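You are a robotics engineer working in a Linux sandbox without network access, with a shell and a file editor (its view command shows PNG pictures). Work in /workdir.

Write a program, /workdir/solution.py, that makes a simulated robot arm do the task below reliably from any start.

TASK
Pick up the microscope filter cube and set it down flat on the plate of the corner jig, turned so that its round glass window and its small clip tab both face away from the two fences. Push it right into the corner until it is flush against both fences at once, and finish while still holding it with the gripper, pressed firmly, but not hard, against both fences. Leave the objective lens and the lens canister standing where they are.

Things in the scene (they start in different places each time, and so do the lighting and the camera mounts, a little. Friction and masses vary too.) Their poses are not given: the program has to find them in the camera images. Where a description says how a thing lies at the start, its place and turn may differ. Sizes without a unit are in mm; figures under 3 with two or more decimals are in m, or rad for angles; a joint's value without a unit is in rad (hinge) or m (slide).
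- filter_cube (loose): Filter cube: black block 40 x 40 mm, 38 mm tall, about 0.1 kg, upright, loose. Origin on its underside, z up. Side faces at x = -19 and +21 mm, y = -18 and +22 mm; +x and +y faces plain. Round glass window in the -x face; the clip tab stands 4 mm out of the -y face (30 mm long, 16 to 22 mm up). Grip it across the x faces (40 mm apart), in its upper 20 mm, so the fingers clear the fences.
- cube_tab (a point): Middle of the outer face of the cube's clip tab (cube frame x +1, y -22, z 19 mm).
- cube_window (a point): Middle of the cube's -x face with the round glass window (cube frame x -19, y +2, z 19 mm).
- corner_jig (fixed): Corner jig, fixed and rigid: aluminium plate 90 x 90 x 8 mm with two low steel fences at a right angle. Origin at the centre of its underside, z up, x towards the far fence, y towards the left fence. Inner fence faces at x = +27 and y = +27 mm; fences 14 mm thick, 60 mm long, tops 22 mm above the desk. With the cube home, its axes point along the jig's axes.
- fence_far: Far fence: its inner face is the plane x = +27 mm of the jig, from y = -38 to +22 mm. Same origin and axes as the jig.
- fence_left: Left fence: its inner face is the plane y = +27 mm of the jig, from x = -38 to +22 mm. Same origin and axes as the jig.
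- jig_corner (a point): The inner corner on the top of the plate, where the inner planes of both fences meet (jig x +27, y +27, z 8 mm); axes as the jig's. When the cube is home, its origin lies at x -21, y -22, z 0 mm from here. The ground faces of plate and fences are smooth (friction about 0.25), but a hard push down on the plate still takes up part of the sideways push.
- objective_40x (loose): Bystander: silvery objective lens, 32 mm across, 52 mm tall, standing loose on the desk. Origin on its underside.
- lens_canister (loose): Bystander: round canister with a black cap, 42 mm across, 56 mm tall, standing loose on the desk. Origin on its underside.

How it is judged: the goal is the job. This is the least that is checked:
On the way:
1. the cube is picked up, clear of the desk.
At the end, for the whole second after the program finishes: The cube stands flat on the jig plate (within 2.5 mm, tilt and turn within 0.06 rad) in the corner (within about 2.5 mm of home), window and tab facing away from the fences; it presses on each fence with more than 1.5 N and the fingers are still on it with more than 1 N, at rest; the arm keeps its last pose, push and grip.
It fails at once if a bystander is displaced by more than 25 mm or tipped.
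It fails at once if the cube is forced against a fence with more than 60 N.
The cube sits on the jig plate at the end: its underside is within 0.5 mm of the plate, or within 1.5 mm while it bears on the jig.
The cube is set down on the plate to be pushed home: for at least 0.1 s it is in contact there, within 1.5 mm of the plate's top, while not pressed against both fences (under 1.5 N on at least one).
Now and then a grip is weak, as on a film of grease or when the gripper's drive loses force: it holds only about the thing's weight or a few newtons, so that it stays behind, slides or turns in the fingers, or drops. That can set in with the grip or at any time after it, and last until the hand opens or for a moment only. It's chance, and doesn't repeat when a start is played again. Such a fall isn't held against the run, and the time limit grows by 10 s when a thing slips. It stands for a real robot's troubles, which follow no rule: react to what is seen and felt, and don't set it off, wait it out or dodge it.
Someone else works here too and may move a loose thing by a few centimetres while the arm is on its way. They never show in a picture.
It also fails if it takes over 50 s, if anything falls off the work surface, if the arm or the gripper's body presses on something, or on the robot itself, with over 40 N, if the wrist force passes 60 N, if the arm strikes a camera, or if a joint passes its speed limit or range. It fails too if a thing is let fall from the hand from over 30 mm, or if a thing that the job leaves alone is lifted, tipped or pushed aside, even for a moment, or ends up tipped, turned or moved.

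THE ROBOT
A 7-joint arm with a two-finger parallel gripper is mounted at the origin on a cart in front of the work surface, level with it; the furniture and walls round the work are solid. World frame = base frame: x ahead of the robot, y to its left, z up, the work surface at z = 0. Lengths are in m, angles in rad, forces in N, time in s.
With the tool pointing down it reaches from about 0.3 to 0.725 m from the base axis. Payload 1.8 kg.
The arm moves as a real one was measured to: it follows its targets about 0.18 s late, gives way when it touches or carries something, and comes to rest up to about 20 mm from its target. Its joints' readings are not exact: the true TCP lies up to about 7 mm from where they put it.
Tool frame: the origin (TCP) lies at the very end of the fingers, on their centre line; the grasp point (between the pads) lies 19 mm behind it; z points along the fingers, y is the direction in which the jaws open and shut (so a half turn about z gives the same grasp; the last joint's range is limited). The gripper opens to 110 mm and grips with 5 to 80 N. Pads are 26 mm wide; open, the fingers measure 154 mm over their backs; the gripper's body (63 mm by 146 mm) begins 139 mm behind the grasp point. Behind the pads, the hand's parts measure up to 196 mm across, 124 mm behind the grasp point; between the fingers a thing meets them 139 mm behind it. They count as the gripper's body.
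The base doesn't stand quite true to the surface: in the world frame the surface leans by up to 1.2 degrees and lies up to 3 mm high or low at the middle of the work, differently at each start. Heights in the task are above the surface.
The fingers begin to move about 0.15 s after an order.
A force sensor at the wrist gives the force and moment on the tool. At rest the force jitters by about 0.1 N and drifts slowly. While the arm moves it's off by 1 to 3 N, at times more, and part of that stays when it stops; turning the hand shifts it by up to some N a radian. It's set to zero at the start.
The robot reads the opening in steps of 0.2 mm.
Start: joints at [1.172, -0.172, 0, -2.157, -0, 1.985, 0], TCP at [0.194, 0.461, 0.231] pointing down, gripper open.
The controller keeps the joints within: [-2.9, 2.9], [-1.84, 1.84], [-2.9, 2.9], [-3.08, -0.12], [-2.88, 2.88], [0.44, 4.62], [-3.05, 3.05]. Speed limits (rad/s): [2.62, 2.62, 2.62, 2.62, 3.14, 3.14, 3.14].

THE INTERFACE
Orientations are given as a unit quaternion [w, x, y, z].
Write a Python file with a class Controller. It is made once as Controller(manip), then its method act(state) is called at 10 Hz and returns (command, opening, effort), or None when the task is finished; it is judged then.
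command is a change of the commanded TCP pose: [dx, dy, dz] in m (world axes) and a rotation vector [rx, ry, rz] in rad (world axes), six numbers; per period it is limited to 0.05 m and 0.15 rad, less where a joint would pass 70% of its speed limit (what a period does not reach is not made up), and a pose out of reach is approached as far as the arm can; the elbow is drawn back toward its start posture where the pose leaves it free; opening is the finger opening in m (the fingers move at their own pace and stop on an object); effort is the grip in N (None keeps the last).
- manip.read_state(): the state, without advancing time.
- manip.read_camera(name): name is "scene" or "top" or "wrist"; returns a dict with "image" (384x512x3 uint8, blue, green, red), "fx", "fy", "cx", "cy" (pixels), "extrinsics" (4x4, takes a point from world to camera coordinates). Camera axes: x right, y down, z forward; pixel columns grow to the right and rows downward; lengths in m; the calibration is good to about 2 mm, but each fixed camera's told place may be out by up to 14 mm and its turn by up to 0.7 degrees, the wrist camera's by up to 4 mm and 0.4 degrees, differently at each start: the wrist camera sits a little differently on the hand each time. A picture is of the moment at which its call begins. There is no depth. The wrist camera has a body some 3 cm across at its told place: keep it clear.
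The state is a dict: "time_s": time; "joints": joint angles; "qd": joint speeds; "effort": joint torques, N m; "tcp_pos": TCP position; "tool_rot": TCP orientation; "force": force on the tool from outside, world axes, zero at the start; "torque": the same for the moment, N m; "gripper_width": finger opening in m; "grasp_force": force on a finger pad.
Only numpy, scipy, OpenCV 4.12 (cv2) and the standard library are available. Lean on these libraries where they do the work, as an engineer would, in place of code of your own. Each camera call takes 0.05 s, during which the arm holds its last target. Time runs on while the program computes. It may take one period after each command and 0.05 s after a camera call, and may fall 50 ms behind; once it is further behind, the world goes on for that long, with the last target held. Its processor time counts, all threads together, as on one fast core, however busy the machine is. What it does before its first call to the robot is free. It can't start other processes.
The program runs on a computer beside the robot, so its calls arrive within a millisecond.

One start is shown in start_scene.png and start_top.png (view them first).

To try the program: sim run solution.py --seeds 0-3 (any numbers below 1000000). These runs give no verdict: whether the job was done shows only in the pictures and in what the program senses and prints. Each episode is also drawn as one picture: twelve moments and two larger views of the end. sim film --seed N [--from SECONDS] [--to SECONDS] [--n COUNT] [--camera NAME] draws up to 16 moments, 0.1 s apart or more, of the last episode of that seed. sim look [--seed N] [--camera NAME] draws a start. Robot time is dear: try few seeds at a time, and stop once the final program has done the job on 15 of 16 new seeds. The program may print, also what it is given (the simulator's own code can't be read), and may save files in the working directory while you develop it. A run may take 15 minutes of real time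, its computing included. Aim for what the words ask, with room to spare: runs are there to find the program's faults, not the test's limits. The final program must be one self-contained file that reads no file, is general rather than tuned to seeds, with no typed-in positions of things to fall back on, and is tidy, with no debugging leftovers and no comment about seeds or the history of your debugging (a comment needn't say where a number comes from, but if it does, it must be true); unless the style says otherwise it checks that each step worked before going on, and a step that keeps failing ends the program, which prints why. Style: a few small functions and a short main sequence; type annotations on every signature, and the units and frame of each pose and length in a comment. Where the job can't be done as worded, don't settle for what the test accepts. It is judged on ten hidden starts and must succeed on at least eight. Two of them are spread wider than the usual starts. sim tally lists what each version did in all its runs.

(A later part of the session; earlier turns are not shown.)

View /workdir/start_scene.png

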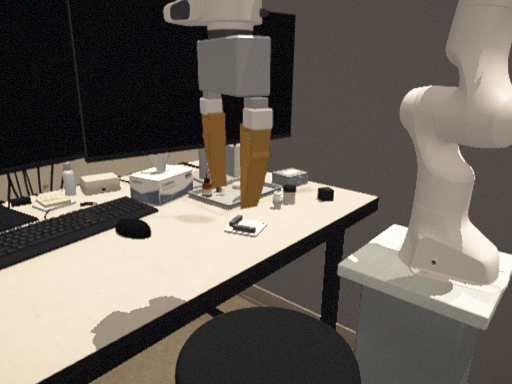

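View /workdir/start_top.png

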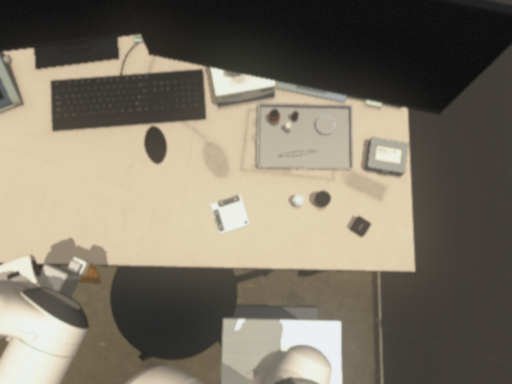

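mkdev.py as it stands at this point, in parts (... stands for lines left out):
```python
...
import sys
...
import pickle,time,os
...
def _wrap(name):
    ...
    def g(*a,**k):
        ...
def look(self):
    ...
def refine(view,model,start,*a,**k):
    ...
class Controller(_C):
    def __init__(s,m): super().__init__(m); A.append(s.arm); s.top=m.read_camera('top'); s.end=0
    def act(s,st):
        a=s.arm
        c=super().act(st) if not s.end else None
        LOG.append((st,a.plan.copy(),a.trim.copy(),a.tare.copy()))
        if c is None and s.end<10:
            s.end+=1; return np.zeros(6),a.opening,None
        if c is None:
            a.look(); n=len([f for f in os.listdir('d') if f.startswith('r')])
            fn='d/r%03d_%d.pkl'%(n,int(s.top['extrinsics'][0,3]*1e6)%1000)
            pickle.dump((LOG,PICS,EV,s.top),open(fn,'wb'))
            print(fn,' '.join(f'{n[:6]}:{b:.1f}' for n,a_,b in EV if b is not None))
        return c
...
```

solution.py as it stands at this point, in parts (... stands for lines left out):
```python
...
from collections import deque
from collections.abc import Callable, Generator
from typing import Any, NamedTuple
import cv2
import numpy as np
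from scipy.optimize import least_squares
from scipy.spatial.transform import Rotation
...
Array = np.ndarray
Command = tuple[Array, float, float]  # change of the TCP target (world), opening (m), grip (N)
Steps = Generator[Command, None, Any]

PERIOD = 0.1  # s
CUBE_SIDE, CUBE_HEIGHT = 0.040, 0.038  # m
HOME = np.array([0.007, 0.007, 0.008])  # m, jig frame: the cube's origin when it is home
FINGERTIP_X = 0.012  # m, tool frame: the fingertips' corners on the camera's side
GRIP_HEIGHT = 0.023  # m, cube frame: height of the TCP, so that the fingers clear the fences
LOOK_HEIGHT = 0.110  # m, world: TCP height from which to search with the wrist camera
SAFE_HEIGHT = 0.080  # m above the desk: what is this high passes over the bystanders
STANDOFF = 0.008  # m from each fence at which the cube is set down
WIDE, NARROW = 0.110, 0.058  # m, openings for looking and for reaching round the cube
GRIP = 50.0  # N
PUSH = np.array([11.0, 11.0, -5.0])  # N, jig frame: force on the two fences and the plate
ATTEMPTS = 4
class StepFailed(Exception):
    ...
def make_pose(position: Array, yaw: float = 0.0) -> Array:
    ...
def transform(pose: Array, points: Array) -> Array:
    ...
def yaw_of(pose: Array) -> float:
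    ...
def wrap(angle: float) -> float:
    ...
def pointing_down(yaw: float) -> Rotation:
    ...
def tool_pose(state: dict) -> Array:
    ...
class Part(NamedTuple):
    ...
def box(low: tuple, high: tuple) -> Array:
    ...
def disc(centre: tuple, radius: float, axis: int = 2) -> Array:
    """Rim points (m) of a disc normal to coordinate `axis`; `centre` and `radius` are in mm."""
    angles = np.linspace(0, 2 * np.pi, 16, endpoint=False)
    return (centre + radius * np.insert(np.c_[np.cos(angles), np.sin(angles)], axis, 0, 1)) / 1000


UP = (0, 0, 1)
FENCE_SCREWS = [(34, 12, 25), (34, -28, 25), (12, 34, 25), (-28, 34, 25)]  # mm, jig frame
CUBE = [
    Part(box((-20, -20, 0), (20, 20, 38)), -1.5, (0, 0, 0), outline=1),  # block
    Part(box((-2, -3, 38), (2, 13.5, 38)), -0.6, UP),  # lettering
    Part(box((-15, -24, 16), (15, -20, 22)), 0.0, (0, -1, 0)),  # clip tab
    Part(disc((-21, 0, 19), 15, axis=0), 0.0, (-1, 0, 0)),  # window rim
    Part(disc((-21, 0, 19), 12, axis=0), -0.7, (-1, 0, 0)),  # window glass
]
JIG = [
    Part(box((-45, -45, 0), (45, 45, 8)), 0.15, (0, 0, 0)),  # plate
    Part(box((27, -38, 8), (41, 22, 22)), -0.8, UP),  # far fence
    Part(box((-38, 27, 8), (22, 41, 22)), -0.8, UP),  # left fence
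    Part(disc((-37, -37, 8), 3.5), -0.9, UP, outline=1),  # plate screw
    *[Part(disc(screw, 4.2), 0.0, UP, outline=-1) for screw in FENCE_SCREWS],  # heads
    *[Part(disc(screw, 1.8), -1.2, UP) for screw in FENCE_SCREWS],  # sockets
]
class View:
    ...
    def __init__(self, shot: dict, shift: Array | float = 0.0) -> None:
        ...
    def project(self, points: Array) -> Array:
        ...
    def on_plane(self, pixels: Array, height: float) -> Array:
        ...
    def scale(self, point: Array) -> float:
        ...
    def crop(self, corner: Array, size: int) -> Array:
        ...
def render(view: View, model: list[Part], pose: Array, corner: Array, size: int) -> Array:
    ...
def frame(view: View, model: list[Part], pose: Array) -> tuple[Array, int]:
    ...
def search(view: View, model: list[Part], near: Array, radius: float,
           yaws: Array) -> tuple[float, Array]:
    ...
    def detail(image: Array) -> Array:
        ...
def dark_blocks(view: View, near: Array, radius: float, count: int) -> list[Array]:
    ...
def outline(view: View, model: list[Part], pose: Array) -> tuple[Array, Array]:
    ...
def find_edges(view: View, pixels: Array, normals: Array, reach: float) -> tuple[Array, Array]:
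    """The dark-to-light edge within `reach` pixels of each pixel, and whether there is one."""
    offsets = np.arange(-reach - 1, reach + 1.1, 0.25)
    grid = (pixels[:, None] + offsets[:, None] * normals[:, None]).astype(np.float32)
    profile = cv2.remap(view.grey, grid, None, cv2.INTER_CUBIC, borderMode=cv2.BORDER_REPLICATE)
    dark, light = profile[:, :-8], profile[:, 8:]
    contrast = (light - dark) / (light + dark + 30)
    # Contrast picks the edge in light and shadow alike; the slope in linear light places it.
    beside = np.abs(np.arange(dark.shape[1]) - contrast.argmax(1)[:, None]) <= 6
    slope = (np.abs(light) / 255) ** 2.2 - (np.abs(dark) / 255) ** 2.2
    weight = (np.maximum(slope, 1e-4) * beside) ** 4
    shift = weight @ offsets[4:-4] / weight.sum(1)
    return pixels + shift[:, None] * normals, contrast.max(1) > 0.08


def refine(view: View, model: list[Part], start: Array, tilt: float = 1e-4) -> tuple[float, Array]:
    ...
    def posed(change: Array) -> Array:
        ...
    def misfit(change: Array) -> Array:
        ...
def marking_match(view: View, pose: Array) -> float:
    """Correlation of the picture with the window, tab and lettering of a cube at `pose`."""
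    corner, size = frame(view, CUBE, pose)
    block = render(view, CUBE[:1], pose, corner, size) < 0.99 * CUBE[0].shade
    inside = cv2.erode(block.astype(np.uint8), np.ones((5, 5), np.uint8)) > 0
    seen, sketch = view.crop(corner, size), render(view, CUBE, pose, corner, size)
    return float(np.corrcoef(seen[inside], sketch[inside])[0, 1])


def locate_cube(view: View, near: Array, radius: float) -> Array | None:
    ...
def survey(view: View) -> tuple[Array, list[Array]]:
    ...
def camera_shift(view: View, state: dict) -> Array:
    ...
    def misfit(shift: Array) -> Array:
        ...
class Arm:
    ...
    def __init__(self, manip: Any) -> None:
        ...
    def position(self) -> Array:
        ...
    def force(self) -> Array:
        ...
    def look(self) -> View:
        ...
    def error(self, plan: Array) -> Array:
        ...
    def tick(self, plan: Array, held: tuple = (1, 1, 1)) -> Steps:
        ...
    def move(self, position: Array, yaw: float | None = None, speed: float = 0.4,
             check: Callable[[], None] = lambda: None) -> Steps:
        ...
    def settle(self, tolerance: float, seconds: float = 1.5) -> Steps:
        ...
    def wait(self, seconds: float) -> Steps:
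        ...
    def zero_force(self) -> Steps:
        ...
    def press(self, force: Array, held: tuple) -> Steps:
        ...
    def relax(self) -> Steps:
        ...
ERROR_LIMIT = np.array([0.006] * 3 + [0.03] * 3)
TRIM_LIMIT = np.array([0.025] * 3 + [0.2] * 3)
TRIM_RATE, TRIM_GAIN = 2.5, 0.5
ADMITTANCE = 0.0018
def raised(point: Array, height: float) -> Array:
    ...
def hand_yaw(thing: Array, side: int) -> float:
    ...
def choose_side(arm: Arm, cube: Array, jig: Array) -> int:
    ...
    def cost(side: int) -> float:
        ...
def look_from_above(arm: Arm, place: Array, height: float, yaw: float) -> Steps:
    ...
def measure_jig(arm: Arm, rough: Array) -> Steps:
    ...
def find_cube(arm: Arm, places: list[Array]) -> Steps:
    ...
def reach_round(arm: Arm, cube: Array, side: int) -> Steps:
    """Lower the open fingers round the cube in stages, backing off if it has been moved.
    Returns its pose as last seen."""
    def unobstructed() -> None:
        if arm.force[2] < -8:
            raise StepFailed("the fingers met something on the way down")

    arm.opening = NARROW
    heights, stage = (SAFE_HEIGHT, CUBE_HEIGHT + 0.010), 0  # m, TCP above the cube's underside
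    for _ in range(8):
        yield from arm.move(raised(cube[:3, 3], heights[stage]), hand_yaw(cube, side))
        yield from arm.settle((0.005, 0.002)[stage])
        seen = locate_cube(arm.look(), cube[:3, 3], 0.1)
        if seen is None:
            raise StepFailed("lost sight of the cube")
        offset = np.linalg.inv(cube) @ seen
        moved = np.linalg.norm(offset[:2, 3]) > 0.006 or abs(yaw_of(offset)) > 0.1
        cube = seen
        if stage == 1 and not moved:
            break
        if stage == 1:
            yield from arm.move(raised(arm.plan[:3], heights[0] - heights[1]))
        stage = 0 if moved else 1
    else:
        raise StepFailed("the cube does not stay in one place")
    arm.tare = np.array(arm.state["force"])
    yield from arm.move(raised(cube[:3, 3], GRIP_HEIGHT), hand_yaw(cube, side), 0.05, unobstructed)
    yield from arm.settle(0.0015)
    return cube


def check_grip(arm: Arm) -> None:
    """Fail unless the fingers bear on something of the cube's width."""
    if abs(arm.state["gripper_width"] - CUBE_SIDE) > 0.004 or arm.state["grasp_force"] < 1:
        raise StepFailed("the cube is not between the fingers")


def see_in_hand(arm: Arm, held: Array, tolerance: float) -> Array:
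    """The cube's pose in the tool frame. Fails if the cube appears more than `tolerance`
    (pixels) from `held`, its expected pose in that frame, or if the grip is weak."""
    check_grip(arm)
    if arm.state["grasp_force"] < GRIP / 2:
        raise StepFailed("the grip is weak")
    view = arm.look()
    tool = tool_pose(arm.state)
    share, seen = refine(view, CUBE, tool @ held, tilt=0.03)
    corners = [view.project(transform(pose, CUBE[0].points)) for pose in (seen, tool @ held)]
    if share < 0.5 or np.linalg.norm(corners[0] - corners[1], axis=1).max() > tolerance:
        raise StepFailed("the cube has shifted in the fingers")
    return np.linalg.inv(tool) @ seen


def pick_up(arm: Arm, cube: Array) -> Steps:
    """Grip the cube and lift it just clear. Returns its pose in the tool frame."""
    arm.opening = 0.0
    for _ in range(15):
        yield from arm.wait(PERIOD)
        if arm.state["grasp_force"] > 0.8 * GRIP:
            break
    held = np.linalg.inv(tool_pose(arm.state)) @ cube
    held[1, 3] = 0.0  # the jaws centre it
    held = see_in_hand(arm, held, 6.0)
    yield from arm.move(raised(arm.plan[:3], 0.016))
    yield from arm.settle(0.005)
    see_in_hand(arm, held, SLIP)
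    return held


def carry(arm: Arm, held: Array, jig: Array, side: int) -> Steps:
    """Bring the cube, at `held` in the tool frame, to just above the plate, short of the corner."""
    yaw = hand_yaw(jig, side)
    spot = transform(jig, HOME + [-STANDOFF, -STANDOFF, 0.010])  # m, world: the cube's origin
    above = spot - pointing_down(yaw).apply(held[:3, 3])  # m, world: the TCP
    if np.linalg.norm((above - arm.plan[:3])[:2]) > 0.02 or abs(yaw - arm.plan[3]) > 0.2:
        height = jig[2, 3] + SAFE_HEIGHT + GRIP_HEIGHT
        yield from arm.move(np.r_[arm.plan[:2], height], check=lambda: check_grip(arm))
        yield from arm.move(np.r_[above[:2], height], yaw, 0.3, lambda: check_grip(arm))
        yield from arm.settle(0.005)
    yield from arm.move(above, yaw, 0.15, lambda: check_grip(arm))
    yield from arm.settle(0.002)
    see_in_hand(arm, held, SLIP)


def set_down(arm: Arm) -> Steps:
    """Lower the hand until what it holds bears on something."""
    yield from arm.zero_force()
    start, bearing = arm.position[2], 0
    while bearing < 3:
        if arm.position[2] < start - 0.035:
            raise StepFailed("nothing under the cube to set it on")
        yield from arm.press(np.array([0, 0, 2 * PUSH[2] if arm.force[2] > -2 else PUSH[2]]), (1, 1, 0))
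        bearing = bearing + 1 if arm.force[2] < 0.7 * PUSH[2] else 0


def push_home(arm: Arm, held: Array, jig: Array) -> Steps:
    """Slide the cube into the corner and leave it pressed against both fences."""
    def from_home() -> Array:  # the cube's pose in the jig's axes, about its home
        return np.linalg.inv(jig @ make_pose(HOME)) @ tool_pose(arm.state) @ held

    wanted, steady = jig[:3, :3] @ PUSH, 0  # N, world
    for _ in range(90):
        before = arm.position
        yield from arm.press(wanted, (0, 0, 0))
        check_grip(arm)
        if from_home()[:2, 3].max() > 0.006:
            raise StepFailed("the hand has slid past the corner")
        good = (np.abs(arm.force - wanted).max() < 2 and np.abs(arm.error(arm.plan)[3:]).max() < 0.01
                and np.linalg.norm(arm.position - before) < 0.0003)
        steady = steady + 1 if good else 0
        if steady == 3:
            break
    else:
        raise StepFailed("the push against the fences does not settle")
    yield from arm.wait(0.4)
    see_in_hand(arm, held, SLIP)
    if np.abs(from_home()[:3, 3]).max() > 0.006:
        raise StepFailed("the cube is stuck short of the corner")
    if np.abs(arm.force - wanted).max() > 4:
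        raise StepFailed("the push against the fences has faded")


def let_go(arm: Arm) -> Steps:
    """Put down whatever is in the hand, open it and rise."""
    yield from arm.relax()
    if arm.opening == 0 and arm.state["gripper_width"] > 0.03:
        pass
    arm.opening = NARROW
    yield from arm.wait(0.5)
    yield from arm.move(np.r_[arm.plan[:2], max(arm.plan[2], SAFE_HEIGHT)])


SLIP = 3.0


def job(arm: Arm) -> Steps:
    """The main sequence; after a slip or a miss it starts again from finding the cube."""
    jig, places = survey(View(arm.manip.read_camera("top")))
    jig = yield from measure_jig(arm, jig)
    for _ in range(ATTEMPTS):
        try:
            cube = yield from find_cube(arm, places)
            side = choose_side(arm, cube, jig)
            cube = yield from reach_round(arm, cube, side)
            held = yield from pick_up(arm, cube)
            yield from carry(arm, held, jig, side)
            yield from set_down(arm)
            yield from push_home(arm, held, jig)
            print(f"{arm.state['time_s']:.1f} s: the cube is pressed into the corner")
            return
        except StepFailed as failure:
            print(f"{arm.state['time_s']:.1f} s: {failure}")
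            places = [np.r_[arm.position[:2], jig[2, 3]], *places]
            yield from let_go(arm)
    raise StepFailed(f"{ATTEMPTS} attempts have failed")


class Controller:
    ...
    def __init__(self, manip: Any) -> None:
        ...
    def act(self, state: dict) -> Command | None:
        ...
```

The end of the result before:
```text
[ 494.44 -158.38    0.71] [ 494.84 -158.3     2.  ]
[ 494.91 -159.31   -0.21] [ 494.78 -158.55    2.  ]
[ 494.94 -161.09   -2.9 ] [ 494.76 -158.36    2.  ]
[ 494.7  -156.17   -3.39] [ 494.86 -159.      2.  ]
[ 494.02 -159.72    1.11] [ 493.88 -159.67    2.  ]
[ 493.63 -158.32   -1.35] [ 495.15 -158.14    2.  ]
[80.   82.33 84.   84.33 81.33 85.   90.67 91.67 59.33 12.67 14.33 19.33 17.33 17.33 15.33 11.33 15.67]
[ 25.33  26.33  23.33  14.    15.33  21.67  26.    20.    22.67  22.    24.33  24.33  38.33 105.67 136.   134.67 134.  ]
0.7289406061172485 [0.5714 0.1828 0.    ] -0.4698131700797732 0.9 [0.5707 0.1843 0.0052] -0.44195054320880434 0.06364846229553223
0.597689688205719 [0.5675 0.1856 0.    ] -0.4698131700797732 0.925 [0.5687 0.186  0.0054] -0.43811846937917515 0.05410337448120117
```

```bash
cd /workdir; sed -i 's|Part(box((-20, -20, 0), (20, 20, 38)), -1.5, (0, 0, 0), outline=1),  # block|Part(box((-19.75, -19.75, 0), (19.75, 19.75, 38)), -1.5, (0, 0, 0), outline=1),  # block|' solution.py
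python3 - <<'E'
s=open('mkdev.py').read()
s=s.replace("c=super().act(st) if not s.end else None","c=super().act(st) if not s.end and st['time_s']<TMAX else None").replace("LOG=[];","TMAX=47;LOG=[];")
open('mkdev.py','w').write(s)
E
echo "ATTEMPTS=1" >> touch.txt; python3 mkdev.py touch.txt; sim run dev.py --seeds 0-2
```

```text
seed 0: ran (19.95 s, 0.2 s of it while the program computed)
  peaks (forces smoothed over 0.04 s; joint_speed as a share of its limit): {'wrist_N': 5.78, 'joint_speed': 0.48}
  printed:
    desk touch 2.4 vision 1.7 shift [ 1.1  1.8 -1.2]
    15.9 s: the cube has shifted in the fingers
    Giving up: 1 attempts have failed
    d/r001_526.pkl measur:2.4 find_c:5.9 reach_:11.5 set_do:13.7 pick_u:15.9 let_go:17.6
seed 1: ran (17.57 s, 0.07 s of it while the program computed)
  peaks (forces smoothed over 0.04 s; joint_speed as a share of its limit): {'wrist_N': 7.26, 'joint_speed': 0.46}
  printed:
    desk touch 2.1 vision 0.2 shift [-2.1  1.3 -2.2]
    13.6 s: the cube has shifted in the fingers
    Giving up: 1 attempts have failed
    d/r000_802.pkl measur:2.3 find_c:3.9 reach_:9.0 set_do:11.3 pick_u:13.6 let_go:15.2
seed 2: ran (18.15 s, 0.05 s of it while the program computed)
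  peaks (forces smoothed over 0.04 s; joint_speed as a share of its limit): {'wrist_N': 5.69, 'joint_speed': 0.39}; upsets: ['filter_cube was moved 19 mm at 3.3 s']
  printed:
    desk touch -0.2 vision -0.3 shift [ 1.2  2.  -0.1]
    14.2 s: the cube has shifted in the fingers
    Giving up: 1 attempts have failed
    d/r002_646.pkl measur:2.3 find_c:4.2 reach_:9.5 set_do:11.9 pick_u:14.2 let_go:15.8
seed 0 drawn, picture: /workdir/pics/film_7_0.png
seed 1 drawn, picture: /workdir/pics/film_7_1.png
seed 2 drawn, picture: /workdir/pics/film_7_2.png
3 run
```

```bash
cd /workdir; cat > an.py <<'E'
import pickle,sys,glob,cv2,numpy as np
from solution import *
np.set_printoptions(precision=1,suppress=True,linewidth=220)
def load(n): return pickle.load(open(glob.glob(f'd/r{int(n):03d}*')[0],'rb'))
def log(n,a,b):
    L=load(n)[0]
    for st,plan,trim,tare in L:
        if a<=st['time_s']<=b:
            e=(Rotation.from_quat(st['tool_rot'],scalar_first=True)*pointing_down(plan[3]).inv()).as_rotvec()
            print(f"{st['time_s']:.2f}",st['tcp_pos']*1e3,(st['tcp_pos']-plan[:3])*1e3,np.round(e*1e3),'trim',np.round(trim*1e3),'F',tare-st['force'],np.round(st['torque']*100),f"{st['gripper_width']*1e3:.1f} {st['grasp_force']:.1f}")
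def pics(ns,k=None):
    rows=[]
    for n in ns:
        L,P,EV,top=load(n);T=[]
        for e in EV:
            if e[0]!='refine=': continue
            i,isc,start,share,q=e[1];st,c,sh=P[i];v=View(c,sh);M=CUBE if isc else JIG
            h=np.linalg.inv(tool_pose(st))@q;d=np.linalg.norm(v.project(transform(q,CUBE[0].points))-v.project(transform(start,CUBE[0].points)),axis=1).max()
            print(n,f"t={st['time_s']:.1f} share {share:.2f} px {d:.1f}",q[:3,3]*1e3,round(yaw_of(q),3),'in hand',h[:3,3]*1e3,np.round(h[2,:2],3))
            s=128 if isc else 160;cn=np.round(v.project(q[:3,3]+[0,0,.02])-s/2).astype(int);z=256/s
            im=cv2.getRectSubPix(c['image'],(s,s),tuple(cn+(s-1)/2));im=cv2.resize((255*(im/255.)**.6).astype('u1'),(256,256),interpolation=cv2.INTER_CUBIC)
            for pp,col in((start,(255,0,0)),(q,(0,0,255))):
                for a in v.project(transform(pp,outline(v,M,pp)[0])): im[np.clip(int((a[1]-cn[1]+.5)*z),0,255),np.clip(int((a[0]-cn[0]+.5)*z),0,255)]=col
            cv2.putText(im,f"{n} {st['time_s']:.1f}",(3,14),0,.5,(0,255,255));T.append(im)
        if k: T=T[-k:]
        rows+=T+[T[0]*0]*(-len(T)%(k or 6))
    w=k or 6
    cv2.imwrite('m.png',np.vstack([np.hstack(rows[i:i+w]) for i in range(0,len(rows),w)]))
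if __name__=='__main__':
    if sys.argv[1]=='log': log(sys.argv[2],float(sys.argv[3]),float(sys.argv[4]))
    else: pics(sys.argv[2:],int(sys.argv[1]))
E
python3 an.py 0 0 1 2; python3 an.py log 0 3.5 14
```

View /workdir/m.png

```text
0 t=2.3 share 0.85 px 1.9 [561.4 246.   -2.8] 0.398 in hand [ 49.1  21.3 110.4] [-0. -0.]
0 t=3.9 share 0.93 px 1.0 [454.8  90.6   1.4] 1.436 in hand [ 50.9  31.2 110.1] [ 0. -0.]
0 t=5.2 share 0.78 px 1.5 [454.9  92.1   3.2] 1.433 in hand [ 3.5 -0.3 75.1] [-0.  0.]
0 t=7.3 share 0.93 px 2.6 [454.3  91.4   0.2] 1.435 in hand [-1.4 -3.4 50.1] [ 0. -0.]
0 t=13.6 share 0.82 px 6.7 [454.2  89.4 -11.1] 3.01 in hand [-2.9  0.2 37.6] [-0.   0.1]
1 t=2.4 share 0.91 px 1.4 [570.4 186.6   3.4] -0.439 in hand [ 33.9  -5.2 104.8] [ 0. -0.]
1 t=4.5 share 0.84 px 1.9 [ 496.3 -158.3   11. ] 0.304 in hand [ 43.1  10.8 100.2] [0. 0.]
1 t=4.5 share 0.29 px 13.4 [ 463.1 -263.7   49. ] 0.742 in hand [-20.4 100.9  61.1] [0. 0.]
1 t=4.5 share 0.37 px 4.7 [ 515.1 -255.4   -1. ] 1.006 in hand [ 31.2 109.2 111.5] [ 0. -0.]
1 t=4.5 share 0.35 px 3.5 [364.2 -88.    4.5] -0.057 in hand [-61.2 -96.4 106.5] [0. 0.]
1 t=5.9 share 0.92 px 1.0 [ 493.9 -160.8    1.8] 0.3 in hand [  98.5 -104.   104.8] [ 0. -0.]
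1 t=8.0 share 1.00 px 0.6 [ 494.9 -158.4    2.5] 0.315 in hand [-2.4 -5.6 78.7] [-0.  0.]
1 t=9.8 share 0.99 px 0.4 [ 494.6 -157.4    1.7] 0.313 in hand [-1.9  0.6 47.4] [-0. -0.]
1 t=15.9 share 0.80 px 7.6 [ 493.5 -154.5   -9.7] -2.821 in hand [-3.   1.1 35.8] [-0.  -0.1]
2 t=2.3 share 0.94 px 0.8 [443.8 286.    1.2] -0.379 in hand [ 27.3  -0.3 109.5] [0. 0.]
2 t=4.2 share 0.99 px 2.0 [478.3 -53.9   3.2] 1.207 in hand [ 47.9  24.8 109.4] [ 0. -0.]
2 t=5.6 share 0.96 px 2.8 [478.8 -53.1   1.1] 1.211 in hand [-1.1 -3.6 79.4] [-0.  0.]
2 t=7.8 share 0.98 px 2.2 [478.  -52.1  -0.3] 1.215 in hand [-4.5  0.4 48.9] [ 0. -0.]
2 t=14.2 share 0.80 px 8.4 [475.6 -50.8 -11.9] 1.22 in hand [-3.   0.6 35.9] [0.  0.1]
3.58 [404.3 107.7 112.9] [ 3.8 13.9  2.9] [ 9.  3. -0.] trim [ -4.   2.   3.  18. -32.  18.] F [5.1 1.7 0.9] [-10.  11.  -0.] 110.1 0.0
3.67 [397.  100.6 111.8] [-3.5  6.9  1.8] [11. -0.  0.] trim [ -2.   1.   2.  15. -32.  18.] F [5.4 1.6 1. ] [-11.  13.   0.] 110.1 0.0
3.77 [394.4  96.8 111.3] [-6.1  3.1  1.3] [14. -3.  0.] trim [ -1.   0.   2.  11. -31.  18.] F [4.6 1.  0.4] [-10.  11.   1.] 110.1 0.0
3.88 [394.9  95.1 111.3] [-6.8  1.4  2. ] [ 14.  -4. -23.] trim [  1.  -0.   2.   8. -30.  18.] F [4.2 1.  0.2] [-5.  2. -1.] 110.1 0.0
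4.03 [395.7  94.3 111.7] [-9.6  0.9  4.2] [ 11.  -6. -85.] trim [  2.  -0.   1.   5. -28.  17.] F [4.7 1.1 0.1] [-5.  3. -0.] 110.1 0.0
4.12 [395.9  94.7 111.8] [-14.5   1.5   7.1] [  10.   -7. -168.] trim [  3.  -1.   1.   3. -26.  14.] F [ 4.2  1.3 -0. ] [-3.  3. -1.] 100.8 0.0
4.22 [396.8  95.1 111.1] [-20.    2.3   9.7] [  10.   -9. -248.] trim [  4.  -1.   0.   1. -24.   8.] F [3.9 1.4 0.5] [-0.  6.  1.] 67.8 0.0
4.33 [399.3  94.9 109.3] [-24.6   2.5  11.7] [   9.  -10. -314.] trim [  6.  -1.  -0.  -1. -21.   1.] F [ 3.9  1.2 -0.2] [-1. 11.  1.] 59.2 0.0
4.42 [404.3  94.2 107. ] [-27.1   2.3  13.2] [   6.  -10. -362.] trim [  7.  -2.  -1.  -2. -18.  -3.] F [ 3.5  2.  -1.3] [ 1. 10. -2.] 58.1 0.0
4.53 [411.6  92.4 103.9] [-26.9   0.8  13.9] [   1.  -11. -386.] trim [  9.  -1.  -1.  -2. -15.  -5.] F [ 0.7  0.1 -0.7] [4. 9. 1.] 58.1 0.0
4.62 [420.7  89.2 100. ] [-24.2  -2.   13.4] [  -4.  -10. -381.] trim [  9.  -1.  -2.  -0. -13.  -5.] F [-0.3  0.9 -0.5] [-3.  2.  1.] 58.1 0.0
4.72 [429.7  86.8  95.2] [-20.3  -4.1  11.3] [  -6.   -7. -347.] trim [ 10.   1.  -2.   2. -12.  -3.] F [ 0.2  1.1 -1. ] [-6.  0.  1.] 58.1 0.0
4.83 [437.9  86.1  90.1] [-15.6  -4.6   8. ] [  -5.   -2. -286.] trim [ 10.   2.  -2.   3. -11.  -0.] F [-0.2 -0.2  0.5] [-7. -3.  1.] 58.1 0.0
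4.92 [444.6  87.1  85.2] [-10.2  -3.5   3.8] [  -4.    2. -196.] trim [ 10.   3.  -2.   4. -12.   4.] F [-0.3 -0.5  1.1] [-1. -5. -0.] 58.1 0.0
5.03 [449.8  88.2  81.4] [-5.1 -2.4 -0.1] [  -5.    5. -106.] trim [ 10.   4.  -1.   5. -13.   8.] F [-0.9 -0.3  0.2] [-2. -5. -1.] 58.1 0.0
5.12 [453.3  88.7  79. ] [-1.5 -2.  -2.4] [ -7.   6. -46.] trim [ 10.   4.  -0.   7. -15.  14.] F [-1.9 -0.6 -0.1] [-4. -8.  0.] 58.1 0.0
5.22 [455.2  89.1  78.4] [ 0.3 -1.7  0.1] [ -8.   6. -14.] trim [ 10.   5.   0.   9. -16.  18.] F [-1.7 -1.7  0.2] [-6. -6. -1.] 58.1 0.0
5.38 [456.1  91.1  79.3] [ 1.3 -0.   8.5] [-6.  4.  9.] trim [ 10.   4.   1.  10. -17.  16.] F [-1.1 -1.   0.3] [-3. -3. -1.] 58.1 0.0
5.47 [456.4  92.5  79.5] [ 1.5  0.9 17.6] [-5.  3. 15.] trim [  9.   4.   1.  11. -18.  13.] F [-1.  -1.2  0.1] [-3.  0. -1.] 58.1 0.0
5.58 [457.5  93.4  79.1] [ 2.6  1.5 24.7] [-2.  0. 13.] trim [  9.   3.   1.  12. -18.  10.] F [-1.7 -1.3 -0.6] [-2.  2. -1.] 58.1 0.0
5.67 [459.   93.4  75.7] [ 4.1  1.4 24.5] [ 1. -3.  8.] trim [  8.   3.  -0.  12. -17.   9.] F [-1.7 -1.6 -0.8] [-4. -2. -1.] 58.1 0.0
5.78 [459.2  92.6  68.5] [ 4.3  0.6 17.3] [ 1. -4.  2.] trim [  7.   3.  -2.  11. -16.   9.] F [-1.2 -1.7 -0.2] [-5. -4. -1.] 58.1 0.0
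5.88 [457.7  91.6  59.3] [ 2.7 -0.5  8.1] [-1. -1. -1.] trim [  6.   3.  -3.  12. -16.   9.] F [-1.1 -1.1  0.1] [-6. -1. -1.] 58.1 0.0
5.97 [455.5  91.   51.4] [ 0.6 -1.1  0.1] [-4.  4. -1.] trim [  6.   3.  -3.  13. -17.   9.] F [ 0.1 -0.7  0.9] [-6.  1. -1.] 58.1 0.0
6.08 [454.4  91.3  46.8] [-0.5 -0.7 -4.4] [-6.  8.  0.] trim [  6.   3.  -2.  14. -19.   9.] F [-1.6 -0.7  0.1] [-4. -0. -1.] 58.1 0.0
6.17 [454.6  92.2  45.7] [-0.4  0.2 -5.5] [-5.  7.  1.] trim [  6.   3.  -0.  15. -21.   9.] F [-0.7 -1.2  0.3] [-3. -0.  1.] 58.1 0.0
6.28 [455.4  92.7  45.9] [ 0.4  0.6 -5.3] [-4.  5.  1.] trim [  6.   3.   1.  16. -22.   9.] F [-0.9 -1.4 -0.2] [-2. -2.  0.] 58.1 0.0
6.38 [455.9  92.3  46.3] [ 1.   0.3 -5. ] [-3.  4.  1.] trim [  6.   3.   2.  17. -23.   8.] F [-0.6 -1.5  0.3] [-3. -1. -1.] 58.1 0.0
6.47 [456.5  91.8  47.1] [ 1.6 -0.3 -4.1] [-3.  2. -0.] trim [  5.   3.   3.  18. -24.   8.] F [-1.6 -1.1  0.6] [-6.  0. -1.] 58.1 0.0
6.58 [457.4  91.5  48.4] [ 2.4 -0.6 -2.9] [-2. -0. -1.] trim [  5.   3.   4.  18. -23.   9.] F [-1.  -1.5 -0.2] [-7. -2.  0.] 58.1 0.0
6.67 [458.1  91.7  49.7] [ 3.2 -0.3 -1.5] [-1. -3. -1.] trim [  4.   3.   4.  19. -23.   9.] F [-1.  -0.9 -0.1] [-5.  1.  0.] 58.1 0.0
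6.78 [458.6  92.3  50.6] [ 3.7  0.2 -0.6] [ 0. -5. -0.] trim [  3.   3.   4.  18. -21.   9.] F [-1.  -1.2  0.1] [-5.  1. -2.] 58.1 0.0
6.88 [458.8  92.9  51.1] [ 3.8  0.9 -0.1] [ 1. -6.  1.] trim [  2.   3.   4.  18. -20.   9.] F [-1.4 -1.4  0. ] [-5. -1. -1.] 58.1 0.0
6.97 [458.7  93.2  51.1] [ 3.8  1.2 -0.1] [ 1. -6.  1.] trim [  1.   3.   5.  18. -19.   8.] F [-1.3 -1.4 -0.1] [-5.  1. -1.] 58.1 0.0
7.08 [458.5  93.1  51. ] [ 3.6  1.1 -0.2] [ 1. -6.  1.] trim [ -0.   2.   5.  18. -17.   8.] F [-1.5 -1.3 -0.3] [-4.  0. -2.] 58.1 0.0
7.17 [458.2  92.7  50.7] [ 3.2  0.7 -0.5] [ 0. -5.  0.] trim [ -1.   2.   5.  18. -16.   8.] F [-1.  -1.3  0.3] [-5.  0.  1.] 58.1 0.0
7.28 [457.7  92.3  50.3] [2.8 0.2 0.1] [ 0. -4. -1.] trim [ -2.   2.   5.  18. -15.   8.] F [0. 0. 0.] [-5.  1. -0.] 58.1 0.0
7.42 [457.1  92.   50.1] [2.2 0.  2.4] [ 0. -3. -1.] trim [ -2.   2.   5.  18. -14.   8.] F [ 0.3 -0.2 -0.3] [-6.  0. -1.] 58.1 0.0
7.53 [456.7  92.1  50.1] [1.9 0.2 6.1] [ 0. -3. -1.] trim [ -2.   2.   6.  18. -13.   9.] F [ 0.4 -0.4 -0.3] [-6. -0. -0.] 58.1 0.0
7.62 [455.9  92.3  49.6] [ 1.3  0.5 10.1] [ 1. -2. -1.] trim [ -3.   2.   6.  17. -13.   9.] F [ 0.1 -0.5 -0.2] [-4. -0. -1.] 58.1 0.0
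7.72 [454.3  92.3  48.6] [-0.2  0.7 13.7] [ 1.  1. -1.] trim [ -3.   2.   5.  17. -13.   9.] F [-0.5 -0.3 -0.7] [-3. -4. -1.] 58.1 0.0
7.83 [451.8  92.   47. ] [-2.6  0.4 16.5] [ 1.  5. -1.] trim [ -2.   2.   5.  17. -14.   9.] F [ 0.4 -1.2 -1.2] [-3. -3. -1.] 58.1 0.0
7.92 [449.6  91.5  44.9] [-4.7  0.1 18.2] [ 1.  7. -0.] trim [ -1.   2.   3.  17. -16.   8.] F [ 0.4  0.1 -0.8] [-6.  1. -0.] 58.1 0.0
8.03 [449.5  91.3  41.8] [-4.9 -0.  17.6] [ 2.  4. -0.] trim [  1.   2.   2.  16. -17.   8.] F [ 0.4 -1.3 -0.8] [-6.  1. -2.] 58.1 0.0
8.12 [450.4  91.3  37. ] [-3.9 -0.1 13.8] [ 3. -0. -0.] trim [  2.   2.   0.  16. -17.   8.] F [-0.4 -0.4 -0.6] [-7. -1. -0.] 58.1 0.0
8.22 [451.3  91.2  31.1] [-3.  -0.2  8. ] [ 2. -2. -0.] trim [  2.   2.  -1.  15. -17.   8.] F [ 0.2 -0.9 -0. ] [-5. -2.  0.] 58.1 0.0
8.32 [451.2  90.9  25.4] [-3.1 -0.4  2.2] [1. 0. 0.] trim [  3.   2.  -1.  15. -17.   8.] F [ 0.3 -0.8  0. ] [-4. -3. -0.] 58.1 0.0
8.43 [450.4  90.7  21.2] [-3.9 -0.7 -2. ] [-1.  4.  0.] trim [  4.   2.  -1.  15. -18.   8.] F [ 0.  -0.5  0.2] [-5. -1.  1.] 58.1 0.0
8.53 [449.9  90.6  19.5] [-4.4 -0.8 -3.7] [-1.  6.  0.] trim [  5.   3.   0.  15. -19.   8.] F [ 0.1 -0.6  0.2] [-5. -0. -2.] 58.1 0.0
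8.62 [450.3  90.7  19.7] [-4.  -0.7 -3.5] [-1.  5.  0.] trim [  6.   3.   1.  16. -21.   8.] F [ 0.1 -0.8 -0.4] [-5.  0. -0.] 58.1 0.0
8.72 [451.7  90.9  20.5] [-2.6 -0.5 -2.7] [-1.  3.  0.] trim [  7.   3.   2.  16. -21.   8.] F [ 0.  -0.5  0. ] [-5. -1. -0.] 58.1 0.0
8.82 [453.5  91.1  21.5] [-0.8 -0.3 -1.6] [ 0. -0. -0.] trim [  7.   3.   2.  16. -21.   8.] F [ 0.   0.  -0.3] [-4. -2. -2.] 58.1 0.0
8.93 [454.7  91.3  22.3] [ 0.4 -0.  -0.9] [ 1. -2. -0.] trim [  7.   3.   3.  16. -21.   8.] F [ 0.5 -0.5 -0.2] [-3. -2. -0.] 58.1 0.0
9.03 [455.1  91.5  22.5] [0.8 0.1 2.2] [ 1. -3. -0.] trim [  7.   3.   3.  16. -20.   8.] F [ 0.  -0.4 -0. ] [-5. -2. -1.] 58.1 0.0
9.12 [455.1  91.6  22.5] [0.8 0.2 7.5] [ 1. -3. -0.] trim [  7.   3.   3.  15. -19.   8.] F [ 0.3 -0.5 -0.1] [-6.  2. -2.] 58.1 0.0
9.22 [455.1  91.7  22.5] [ 0.7  0.3 10.3] [ 1. -3.  0.] trim [  6.   3.   3.  15. -19.   8.] F [-0.1 -0.5 -0.2] [-5. -0.  0.] 58.1 0.0
9.32 [454.8  91.7  22.2] [ 0.5  0.3 10. ] [ 1. -2.  0.] trim [  6.   3.   3.  15. -18.   8.] F [ 0.2 -0.6 -0.7] [-4. -2. -0.] 58.1 0.0
9.43 [454.3  91.6  20.6] [-0.   0.2  8.4] [1. 0. 0.] trim [  6.   3.   1.  15. -18.   8.] F [ 0.2 -0.6 -0.2] [-5.  0. -1.] 58.1 0.0
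9.53 [454.1  91.4  18.1] [-0.2  0.1  6. ] [0. 1. 0.] trim [  6.   3.  -0.  15. -19.   8.] F [ 0.4 -0.6 -0.3] [-4. -1. -0.] 58.1 0.0
9.62 [454.3  91.4  15.4] [-0.   0.   3.2] [-0.  1.  0.] trim [  6.   3.  -1.  15. -19.   8.] F [ 0.1 -0.1 -0.9] [-4. -2.  0.] 58.1 0.0
9.72 [454.6  91.4  12.6] [0.3 0.  0.4] [-0.  1.  0.] trim [  6.   3.  -1.  15. -19.   8.] F [-0.3 -0.2 -0.2] [-4. -2. -1.] 58.1 0.0
9.82 [454.5  91.3  10.4] [ 0.2 -0.  -1.8] [-1.  2.  0.] trim [  6.   3.  -1.  15. -20.   8.] F [-0.1 -0.5 -0.3] [-4. -3. -1.] 58.1 0.0
9.93 [454.3  91.3   9.7] [-0.  -0.  -2.4] [-1.  3.  0.] trim [  6.   3.  -1.  15. -20.   8.] F [ 0.5 -0.5  0. ] [-5.  0. -1.] 58.1 0.0
10.03 [454.3  91.4   9.7] [ 0.   0.  -2.4] [-1.  2.  0.] trim [  6.   3.  -1.  15. -20.   8.] F [ 0.2 -0.4 -0.2] [-4. -3. -1.] 58.1 0.0
10.12 [454.3  91.4   9.7] [-0.   0.  -2.4] [-0.  2.  0.] trim [  6.   3.  -1.  15. -20.   8.] F [ 0.1 -0.4 -0.3] [-5. -2. -0.] 58.1 0.0
10.22 [454.3  91.4   9.7] [-0.   0.  -0.6] [-0.  3.  0.] trim [  6.   3.  -1.  15. -20.   8.] F [-0.   0.1  0.1] [-5. -0. -1.] 58.1 0.0
10.32 [454.3  91.4   9.7] [-0.   0.1  1.1] [-0.  3.  0.] trim [  6.   3.  -1.  15. -21.   8.] F [-0.2  0.1 -0.1] [-5. -4. -1.] 58.1 0.0
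10.43 [454.6  91.5   9.8] [0.2 0.1 3. ] [0. 2. 0.] trim [  6.   3.  -1.  15. -21.   8.] F [-0.1  0.  -0.2] [-5.  0. -2.] 58.1 0.0
10.53 [455.2  91.7   9.9] [0.8 0.3 4.8] [0. 0. 0.] trim [  6.   3.  -1.  15. -21.   8.] F [-0.1  0.  -0.2] [-5. -0. -1.] 58.1 0.0
10.62 [455.7  91.8   9.5] [1.4 0.4 6.3] [ 1. -1.  0.] trim [  6.   2.  -1.  15. -21.   8.] F [-0.7  0.1  0.3] [-4. -1. -1.] 58.1 0.0
10.72 [455.8  91.8   8.2] [1.5 0.4 6.8] [ 1. -1.  0.] trim [  5.   2.  -1.  15. -21.   8.] F [-0.1  0.1  0. ] [-5. -0. -1.] 58.1 0.0
10.82 [455.6  91.7   6.5] [1.3 0.3 6.8] [ 0. -1.  0.] trim [  5.   2.  -1.  14. -21.   8.] F [ 0.  -0.7 -0.4] [-5. -1. -2.] 58.1 0.0
10.93 [455.3  91.6   4.4] [1.  0.2 6.5] [0. 0. 0.] trim [  5.   2.  -1.  14. -21.   8.] F [-0.4 -0.  -0.1] [-4. -0. -1.] 58.1 0.0
11.03 [455.1  91.5   2.4] [0.8 0.2 4.8] [-0.  1.  0.] trim [  5.   2.  -1.  14. -21.   8.] F [ 0.5 -0.  -3.4] [-3. 17. -1.] 58.1 2.0
11.12 [455.2  91.6   2.1] [0.9 0.2 4.2] [0. 0. 0.] trim [  4.   2.  -1.  14. -21.   8.] F [ 1.4  0.1 -6.7] [-18.  72.  -0.] 58.1 3.5
11.22 [455.2  91.6   2.1] [0.9 0.2 3.9] [0. 0. 0.] trim [  4.   2.  -1.  14. -21.   8.] F [ 1.7  0.3 -6.8] [-20.  73.   1.] 58.1 3.5
11.32 [455.2  91.6   2.1] [0. 0. 0.] [0. 0. 0.] trim [  4.   2.  -1.  14. -21.   8.] F [ 1.6  0.4 -7. ] [-20.  74.   0.] 58.1 3.4
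11.47 [455.2  91.6   2.1] [0. 0. 0.] [ 0.  0. -0.] trim [  4.   2.  -1.  14. -21.   8.] F [ 1.7  0.5 -7. ] [-19.  75.  -1.] 58.1 3.5
11.57 [455.3  91.6   2.2] [0.1 0.  0.1] [ 0.  0. -0.] trim [  4.   2.  -1.  14. -21.   8.] F [ 1.8  0.6 -5.8] [-22.  80.  -0.] 58.1 2.9
11.68 [455.3  91.6   2.2] [0.1 0.  0.1] [ 1.  0. -0.] trim [  4.   2.  -1.  14. -21.   8.] F [ 1.7  0.7 -5.6] [-23.  77.   0.] 58.1 2.8
11.78 [455.3  91.6   2.2] [ 0.2  0.  -2.3] [ 1.  0. -0.] trim [  4.   2.  -1.  14. -21.   8.] F [ 1.7  0.5 -5.5] [-23.  78.   0.] 58.1 2.8
11.88 [455.3  91.6   2.2] [ 0.4  0.1 -8. ] [ 1.  0. -0.] trim [  4.   2.  -1.  14. -21.   8.] F [ 1.8  0.6 -5.6] [-25.  77.   1.] 58.1 2.8
11.97 [455.4  91.6   2.4] [  0.7   0.2 -14.7] [ 1. -0. -0.] trim [  4.   2.  -1.  14. -21.   8.] F [ 1.6  0.9 -4.2] [-25.  74.   0.] 58.1 2.1
12.07 [455.7  91.7   2.8] [  1.2   0.3 -20. ] [ 1. -1. -0.] trim [  4.   2.  -0.  13. -21.   8.] F [-0.2  0.1 -0.2] [-9. 11. -2.] 58.1 0.3
12.18 [456.5  92.1   4.1] [  2.2   0.7 -21.1] [ 2. -4.  0.] trim [  3.   2.   1.  13. -20.   8.] F [ 0.2 -0.2  0.4] [-5.  2. -1.] 58.1 0.0
12.28 [458.9  92.8   7.6] [  4.6   1.4 -17.6] [  4. -11.   0.] trim [  2.   1.   3.  12. -18.   8.] F [-0.1 -0.5  0.6] [-6.  2.  0.] 58.1 0.0
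12.38 [460.7  93.4  13. ] [  6.4   2.  -12.2] [  5. -17.   0.] trim [  1.   1.   4.  11. -13.   8.] F [-0.   0.3  0.3] [-5. -1.  0.] 58.1 0.0
12.47 [460.2  93.3  18.6] [ 5.8  2.  -6.6] [  6. -17.   0.] trim [-1.  0.  6.  9. -9.  8.] F [ 0.2 -0.1 -0.3] [-6.  2. -0.] 58.1 0.0
12.57 [458.4  92.9  22.9] [ 4.   1.6 -2.3] [  6. -13.  -0.] trim [-2.  0.  6.  8. -6.  8.] F [-0.2 -0.4 -0.9] [-7.  2. -0.] 58.1 0.0
12.68 [456.5  92.5  25.6] [2.1 1.2 0.4] [ 5. -8. -1.] trim [-2. -0.  6.  7. -4.  8.] F [-0.  -0.4 -1.2] [-7.  4. -0.] 58.1 0.0
12.78 [455.5  92.4  26.7] [1.2 1.  1.6] [ 5. -6. -1.] trim [-2. -0.  6.  5. -3.  8.] F [ 0.2  0.  -0.5] [-6.  2. -1.] 58.1 0.0
12.88 [455.4  92.4  26.8] [1.1 1.  1.6] [ 5. -5. -0.] trim [-3. -1.  5.  4. -1.  8.] F [-0.3 -0.2 -0. ] [-6. -2. -2.] 58.1 0.0
12.97 [455.4  92.5  26.8] [1.  1.1 1.6] [ 5. -5. -0.] trim [-3. -1.  5.  3. -0.  8.] F [-0.2  0.   0.1] [-6.  3. -1.] 58.1 0.0
13.07 [455.3  92.6  26.7] [1.  1.2 1.6] [ 5. -5. -0.] trim [-3. -1.  4.  2.  1.  8.] F [-0.1 -0.2 -0.1] [-6.  1. -1.] 58.1 0.0
13.18 [455.1  92.5  26.7] [0.8 1.2 1.6] [ 5. -5. -0.] trim [-3. -2.  4.  1.  2.  8.] F [-0.1 -0.1 -0.1] [-5.  1. -2.] 58.1 0.0
13.28 [454.8  92.4  26.6] [0.5 1.  1.5] [ 4. -4. -0.] trim [-3. -2.  4.  1.  2.  8.] F [-0.3 -0.2 -0. ] [-7. -1. -1.] 58.1 0.0
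13.38 [454.5  92.3  26.5] [0.2 0.9 1.4] [ 4. -3. -0.] trim [-3. -2.  4.  1.  2.  8.] F [-0.3 -0.3 -0.2] [-5.  0. -2.] 58.1 0.0
13.47 [454.3  92.2  26.5] [0.  0.8 1.3] [ 4. -2. -1.] trim [-3. -2.  4.  1.  2.  8.] F [-0.2 -0.1 -0.2] [-6. -2. -1.] 48.8 0.0
13.57 [454.3  92.2  26.5] [0. 0. 0.] [ 4. -2. -1.] trim [-3. -2.  4. -0.  3.  8.] F [-0.3 -0.1 -0.5] [-7. -2. -1.] 37.5 50.0
13.72 [454.3  92.2  26.5] [0. 0. 0.] [ 4. -2. -1.] trim [-3. -2.  4. -1.  3.  8.] F [-0.4 -0.  -0.4] [-11.  -2.  -1.] 37.5 50.0
13.82 [454.2  92.4  26.5] [-0.   0.2 -0. ] [ 4. -2. -0.] trim [-3. -2.  4. -2.  4.  8.] F [-0.7  0.1 -0. ] [-14.  -4.  -1.] 37.5 50.0
13.93 [454.1  92.9  26.5] [-0.2  0.8  0. ] [ 4. -2.  1.] trim [-3. -2.  4. -4.  4.  8.] F [-0.2 -0.1 -0.2] [-14.  -4.  -0.] 37.5 50.0
```

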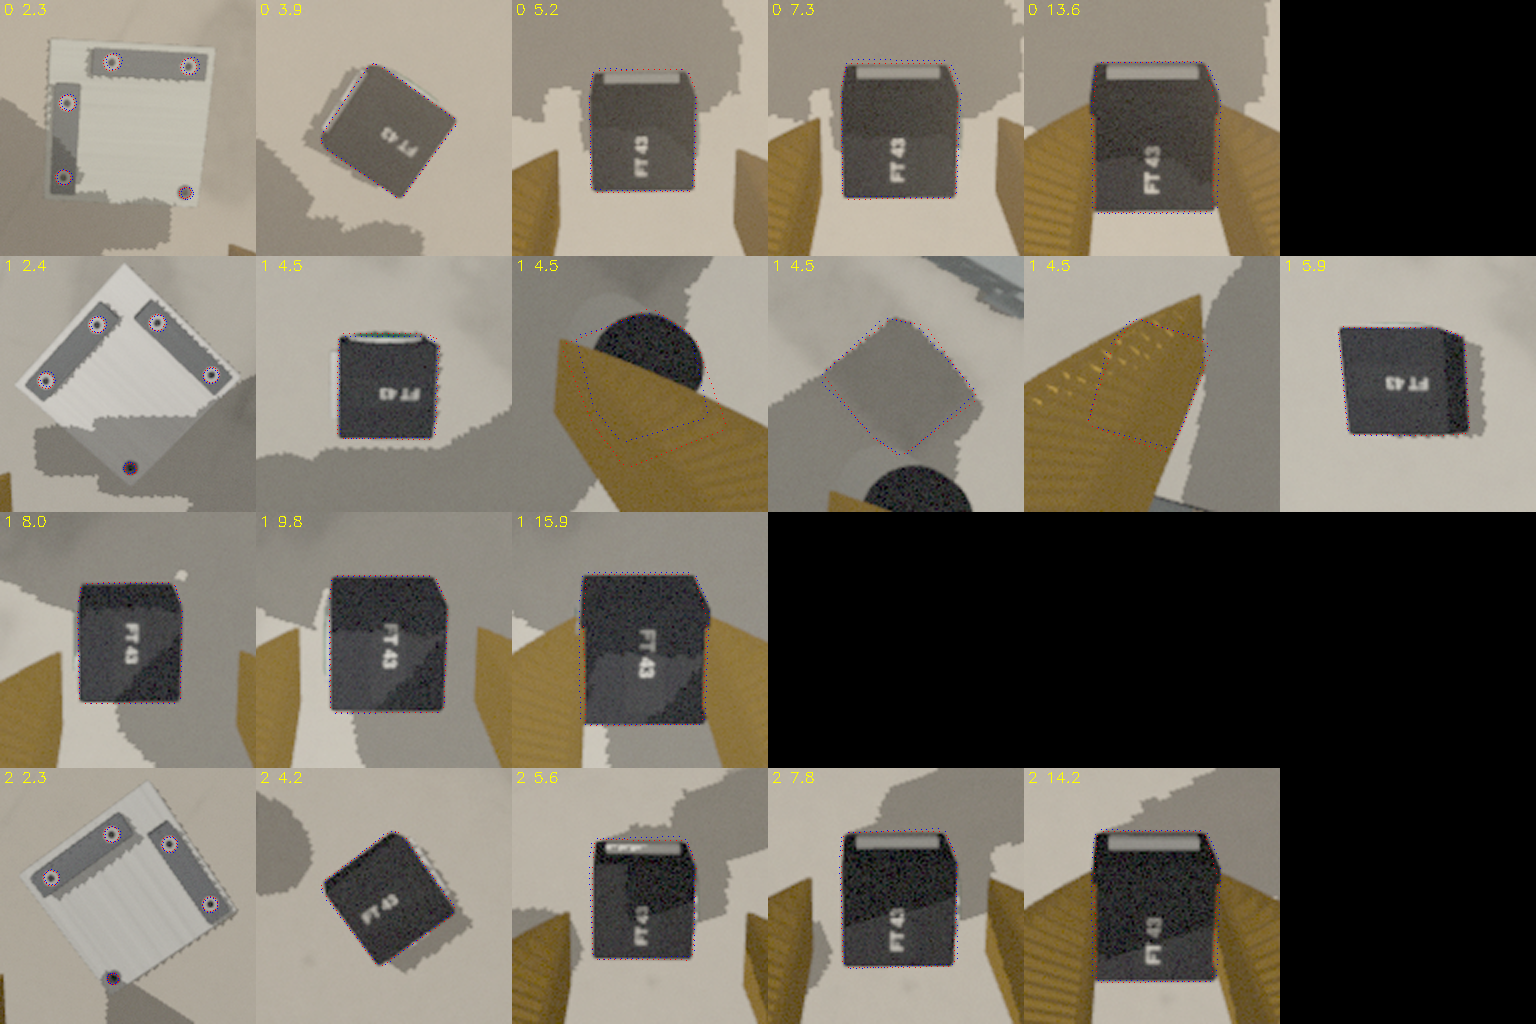

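```bash
cd /workdir; cat > ed.py <<'E'
s=open('solution.py').read()
def sub(a,b):
    global s
    assert a in s,a
    s=s.replace(a,b)
def cut(a,b,new):
    global s
    i=s.index(a);j=s.index(b);s=s[:i]+new+s[j:]
sub("GRIP_HEIGHT = 0.023","GRIP_HEIGHT = 0.0235")
sub("[:, None]) <= 6","[:, None]) <= 5")
sub('''    seen, sketch = view.crop(corner, size), render(view, CUBE, pose, corner, size)
''','''    seen, sketch = (cv2.blur(image * inside + np.median(image[inside]) * ~inside, (3, 3))
                    for image in (view.crop(corner, size), render(view, CUBE, pose, corner, size)))
''')
sub('''    for _ in range(8):
''','''    levels = [cube[2, 3]]  # m, world: every sighting's estimate of the cube's underside
    for _ in range(8):
''')
sub('''        cube = seen
''','''        levels.append(seen[2, 3])
        cube = make_pose(np.r_[seen[:2, 3], np.median(levels)], yaw_of(seen))
''')
sub("arm.settle((0.005, 0.002)[stage])","arm.settle((0.005, 0.003)[stage])")
cut('def check_grip','def set_down','''def check_holding(arm: Arm) -> None:
    """Fail if the jaws have shut on nothing."""
    if arm.state["gripper_width"] < 0.75 * CUBE_SIDE:
        raise StepFailed("the cube is not between the fingers")


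class Hold:
    """How the cube sits in the hand, to tell later whether it has slipped."""

    def __init__(self, arm: Arm, cube: Array) -> None:
        """`cube` is the pose at which it has just been gripped."""
        view = arm.look()
        self.pose = np.linalg.inv(tool_pose(arm.state)) @ cube  # in the tool frame
        self.pose[1, 3] = 0.0  # the jaws have centred it
        # The pads hide the sides; the far top edge and the near bottom edge stay in view.
        near = np.sign(self.pose[0, 1]) * CUBE_SIDE / 2
        lines = [[(x, y, z) for x in np.linspace(-0.016, 0.016, 17)]
                 for y, z in ((-near, CUBE_HEIGHT), (near, 0))]
        pixels = view.project(transform(tool_pose(arm.state) @ self.pose, lines))
        self.rows = np.zeros(2)
        self.pixels = pixels
        self.rows = self.edge_shifts(view, 5)

    def edge_shifts(self, view: View, reach: float) -> Array:
        """How far (pixels) the far and the near edge lie from where they were; NaN if unseen."""
        shifts = []
        for pixels, row, outward in zip(self.pixels, self.rows, (1, -1)):
            pixels = pixels + [0, row]
            edges, found = find_edges(view, pixels, np.tile([0, outward], (len(pixels), 1)), reach)
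            shifts.append(np.median((edges - pixels)[found, 1]) if found.mean() > 0.4 else np.nan)
        return np.array(shifts)

    def check(self, arm: Arm, near_edge: bool = True) -> None:
        """Fail unless the grip is firm and the cube still sits as it did."""
        check_holding(arm)
        if arm.state["grasp_force"] < GRIP / 2:
            raise StepFailed("the grip is weak")
        shifts = self.edge_shifts(arm.look(), 4)
        print(f"{arm.state['time_s']:.1f}", self.rows, shifts)
        if not np.all(np.abs(shifts[:1 + near_edge]) < SLIP):
            raise StepFailed("the cube has shifted in the fingers")


def pick_up(arm: Arm, cube: Array) -> Steps:
    """Grip the cube, lift it just clear and return the Hold."""
    arm.opening = 0.0
    for _ in range(10):
        yield from arm.wait(PERIOD)
        if arm.state["grasp_force"] > 0.8 * GRIP:
            break
    yield from arm.wait(PERIOD)
    hold = Hold(arm, cube)
    hold.check(arm)
    yield from arm.move(raised(arm.plan[:3], 0.014))
    yield from arm.settle(0.006)
    hold.check(arm)
    return hold


def carry(arm: Arm, hold: Hold, jig: Array, side: int) -> Steps:
    """Bring the cube over the plate, short of the corner and just higher than the fences."""
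    def check() -> None:
        check_holding(arm)

    yaw = hand_yaw(jig, side)
    spot = transform(jig, HOME + [-STANDOFF, -STANDOFF, 0.020])  # m, world: the cube's origin
    above = spot - pointing_down(yaw).apply(hold.pose[:3, 3])  # m, world: the TCP
    if np.linalg.norm((above - arm.plan[:3])[:2]) > 0.025 or abs(yaw - arm.plan[3]) > 0.3:
        height = jig[2, 3] + SAFE_HEIGHT + GRIP_HEIGHT
        yield from arm.move(np.r_[arm.plan[:2], height], check=check)
        yield from arm.move(np.r_[above[:2], height], yaw, 0.3, check)
        yield from arm.wait(0.2)
    yield from arm.move(above, yaw, 0.1, check)
    yield from arm.settle(0.003)


''')
sub("start - 0.035","start - 0.04")
sub("def push_home(arm: Arm, held: Array, jig: Array)","def push_home(arm: Arm, hold: Hold, jig: Array, side: int)")
sub("@ tool_pose(arm.state) @ held\n","@ tool_pose(arm.state) @ hold.pose\n")
sub("        check_grip(arm)\n        if from_home","        check_holding(arm)\n        if from_home")
sub("    see_in_hand(arm, held, SLIP)\n","    hold.check(arm, near_edge=side < 0)  # on the other side a fence hides that edge\n")
sub('''    if arm.opening == 0 and arm.state["gripper_width"] > 0.03:
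        pass
''','''    if arm.opening == 0 and arm.state["gripper_width"] > 0.75 * CUBE_SIDE:
        yield from set_down(arm)
        yield from arm.relax()
''')
sub("SLIP = 3.0","SLIP = 1.8")
sub('''            held = yield from pick_up(arm, cube)
            yield from carry(arm, held, jig, side)
            yield from set_down(arm)
            yield from push_home(arm, held, jig)
''','''            hold = yield from pick_up(arm, cube)
            yield from carry(arm, hold, jig, side)
            hold.check(arm)
            yield from arm.zero_force()
            yield from set_down(arm)
            yield from push_home(arm, hold, jig, side)
''')
sub('''    yield from arm.zero_force()
    start, bearing''','''    start, bearing''')
sub('''    yield from arm.wait(PERIOD)
    hold = Hold''','''    yield from arm.wait(PERIOD)
    hold = Hold''')
open('solution.py','w').write(s)
E
python3 ed.py; echo "ATTEMPTS=1" > one.txt; python3 mkdev.py one.txt; sim run dev.py --seeds 0-2
```

```text
seed 0: ran (28.11 s, 0.06 s of it while the program computed)
  peaks (forces smoothed over 0.04 s; joint_speed as a share of its limit): {'wrist_N': 18.0, 'joint_speed': 0.41}
  printed:
    10.6 [-0.13927953  1.02878433] [-0.05248953 -0.02403759]
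    11.5 [-0.13927953  1.02878433] [-0.00892014  0.00971485]
    16.9 [-0.13927953  1.02878433] [-0.08784668 -0.1421804 ]
    25.7 [-0.13927953  1.02878433] [0.11528918 3.82409443]
    25.7 s: the cube is pressed into the corner
    d/r004_526.pkl measur:2.4 find_c:4.5 reach_:10.1 pick_u:11.5 carry:16.9 set_do:19.2 push_h:25.7
seed 1: ran (26.63 s, 0.08 s of it while the program computed)
  peaks (forces smoothed over 0.04 s; joint_speed as a share of its limit): {'wrist_N': 14.59, 'joint_speed': 0.47}
  printed:
    9.5 [-1.43666382 -0.00273573] [0.00063268 0.02378439]
    10.4 [-1.43666382 -0.00273573] [0.0065368  0.00374636]
    15.9 [-1.43666382 -0.00273573] [-0.03808992 -0.56299905]
    24.2 [-1.43666382 -0.00273573] [ 0.54250989 -0.21633743]
    24.2 s: the cube is pressed into the corner
    d/r005_802.pkl measur:2.3 find_c:3.9 reach_:9.0 pick_u:10.4 carry:15.9 set_do:18.5 push_h:24.2
seed 2: ran (27.0 s, 0.05 s of it while the program computed)
  peaks (forces smoothed over 0.04 s; joint_speed as a share of its limit): {'wrist_N': 16.81, 'joint_speed': 0.58}; upsets: ['filter_cube was moved 19 mm at 3.3 s']
  printed:
    9.8 [-0.93565347  0.53113925] [-0.01489241  0.03030486]
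    10.8 [-0.93565347  0.53113925] [-0.00810039  0.03382499]
    15.4 [-0.93565347  0.53113925] [-0.6478914  -0.39863247]
    24.6 [-0.93565347  0.53113925] [-0.04435827 -0.67129002]
    24.6 s: the cube is pressed into the corner
    d/r003_646.pkl measur:2.3 find_c:4.2 reach_:9.4 pick_u:10.8 carry:15.4 set_do:18.1 push_h:24.6
seed 0 drawn, picture: /workdir/pics/film_10_0.png
seed 1 drawn, picture: /workdir/pics/film_10_1.png
seed 2 drawn, picture: /workdir/pics/film_10_2.png
3 run
```

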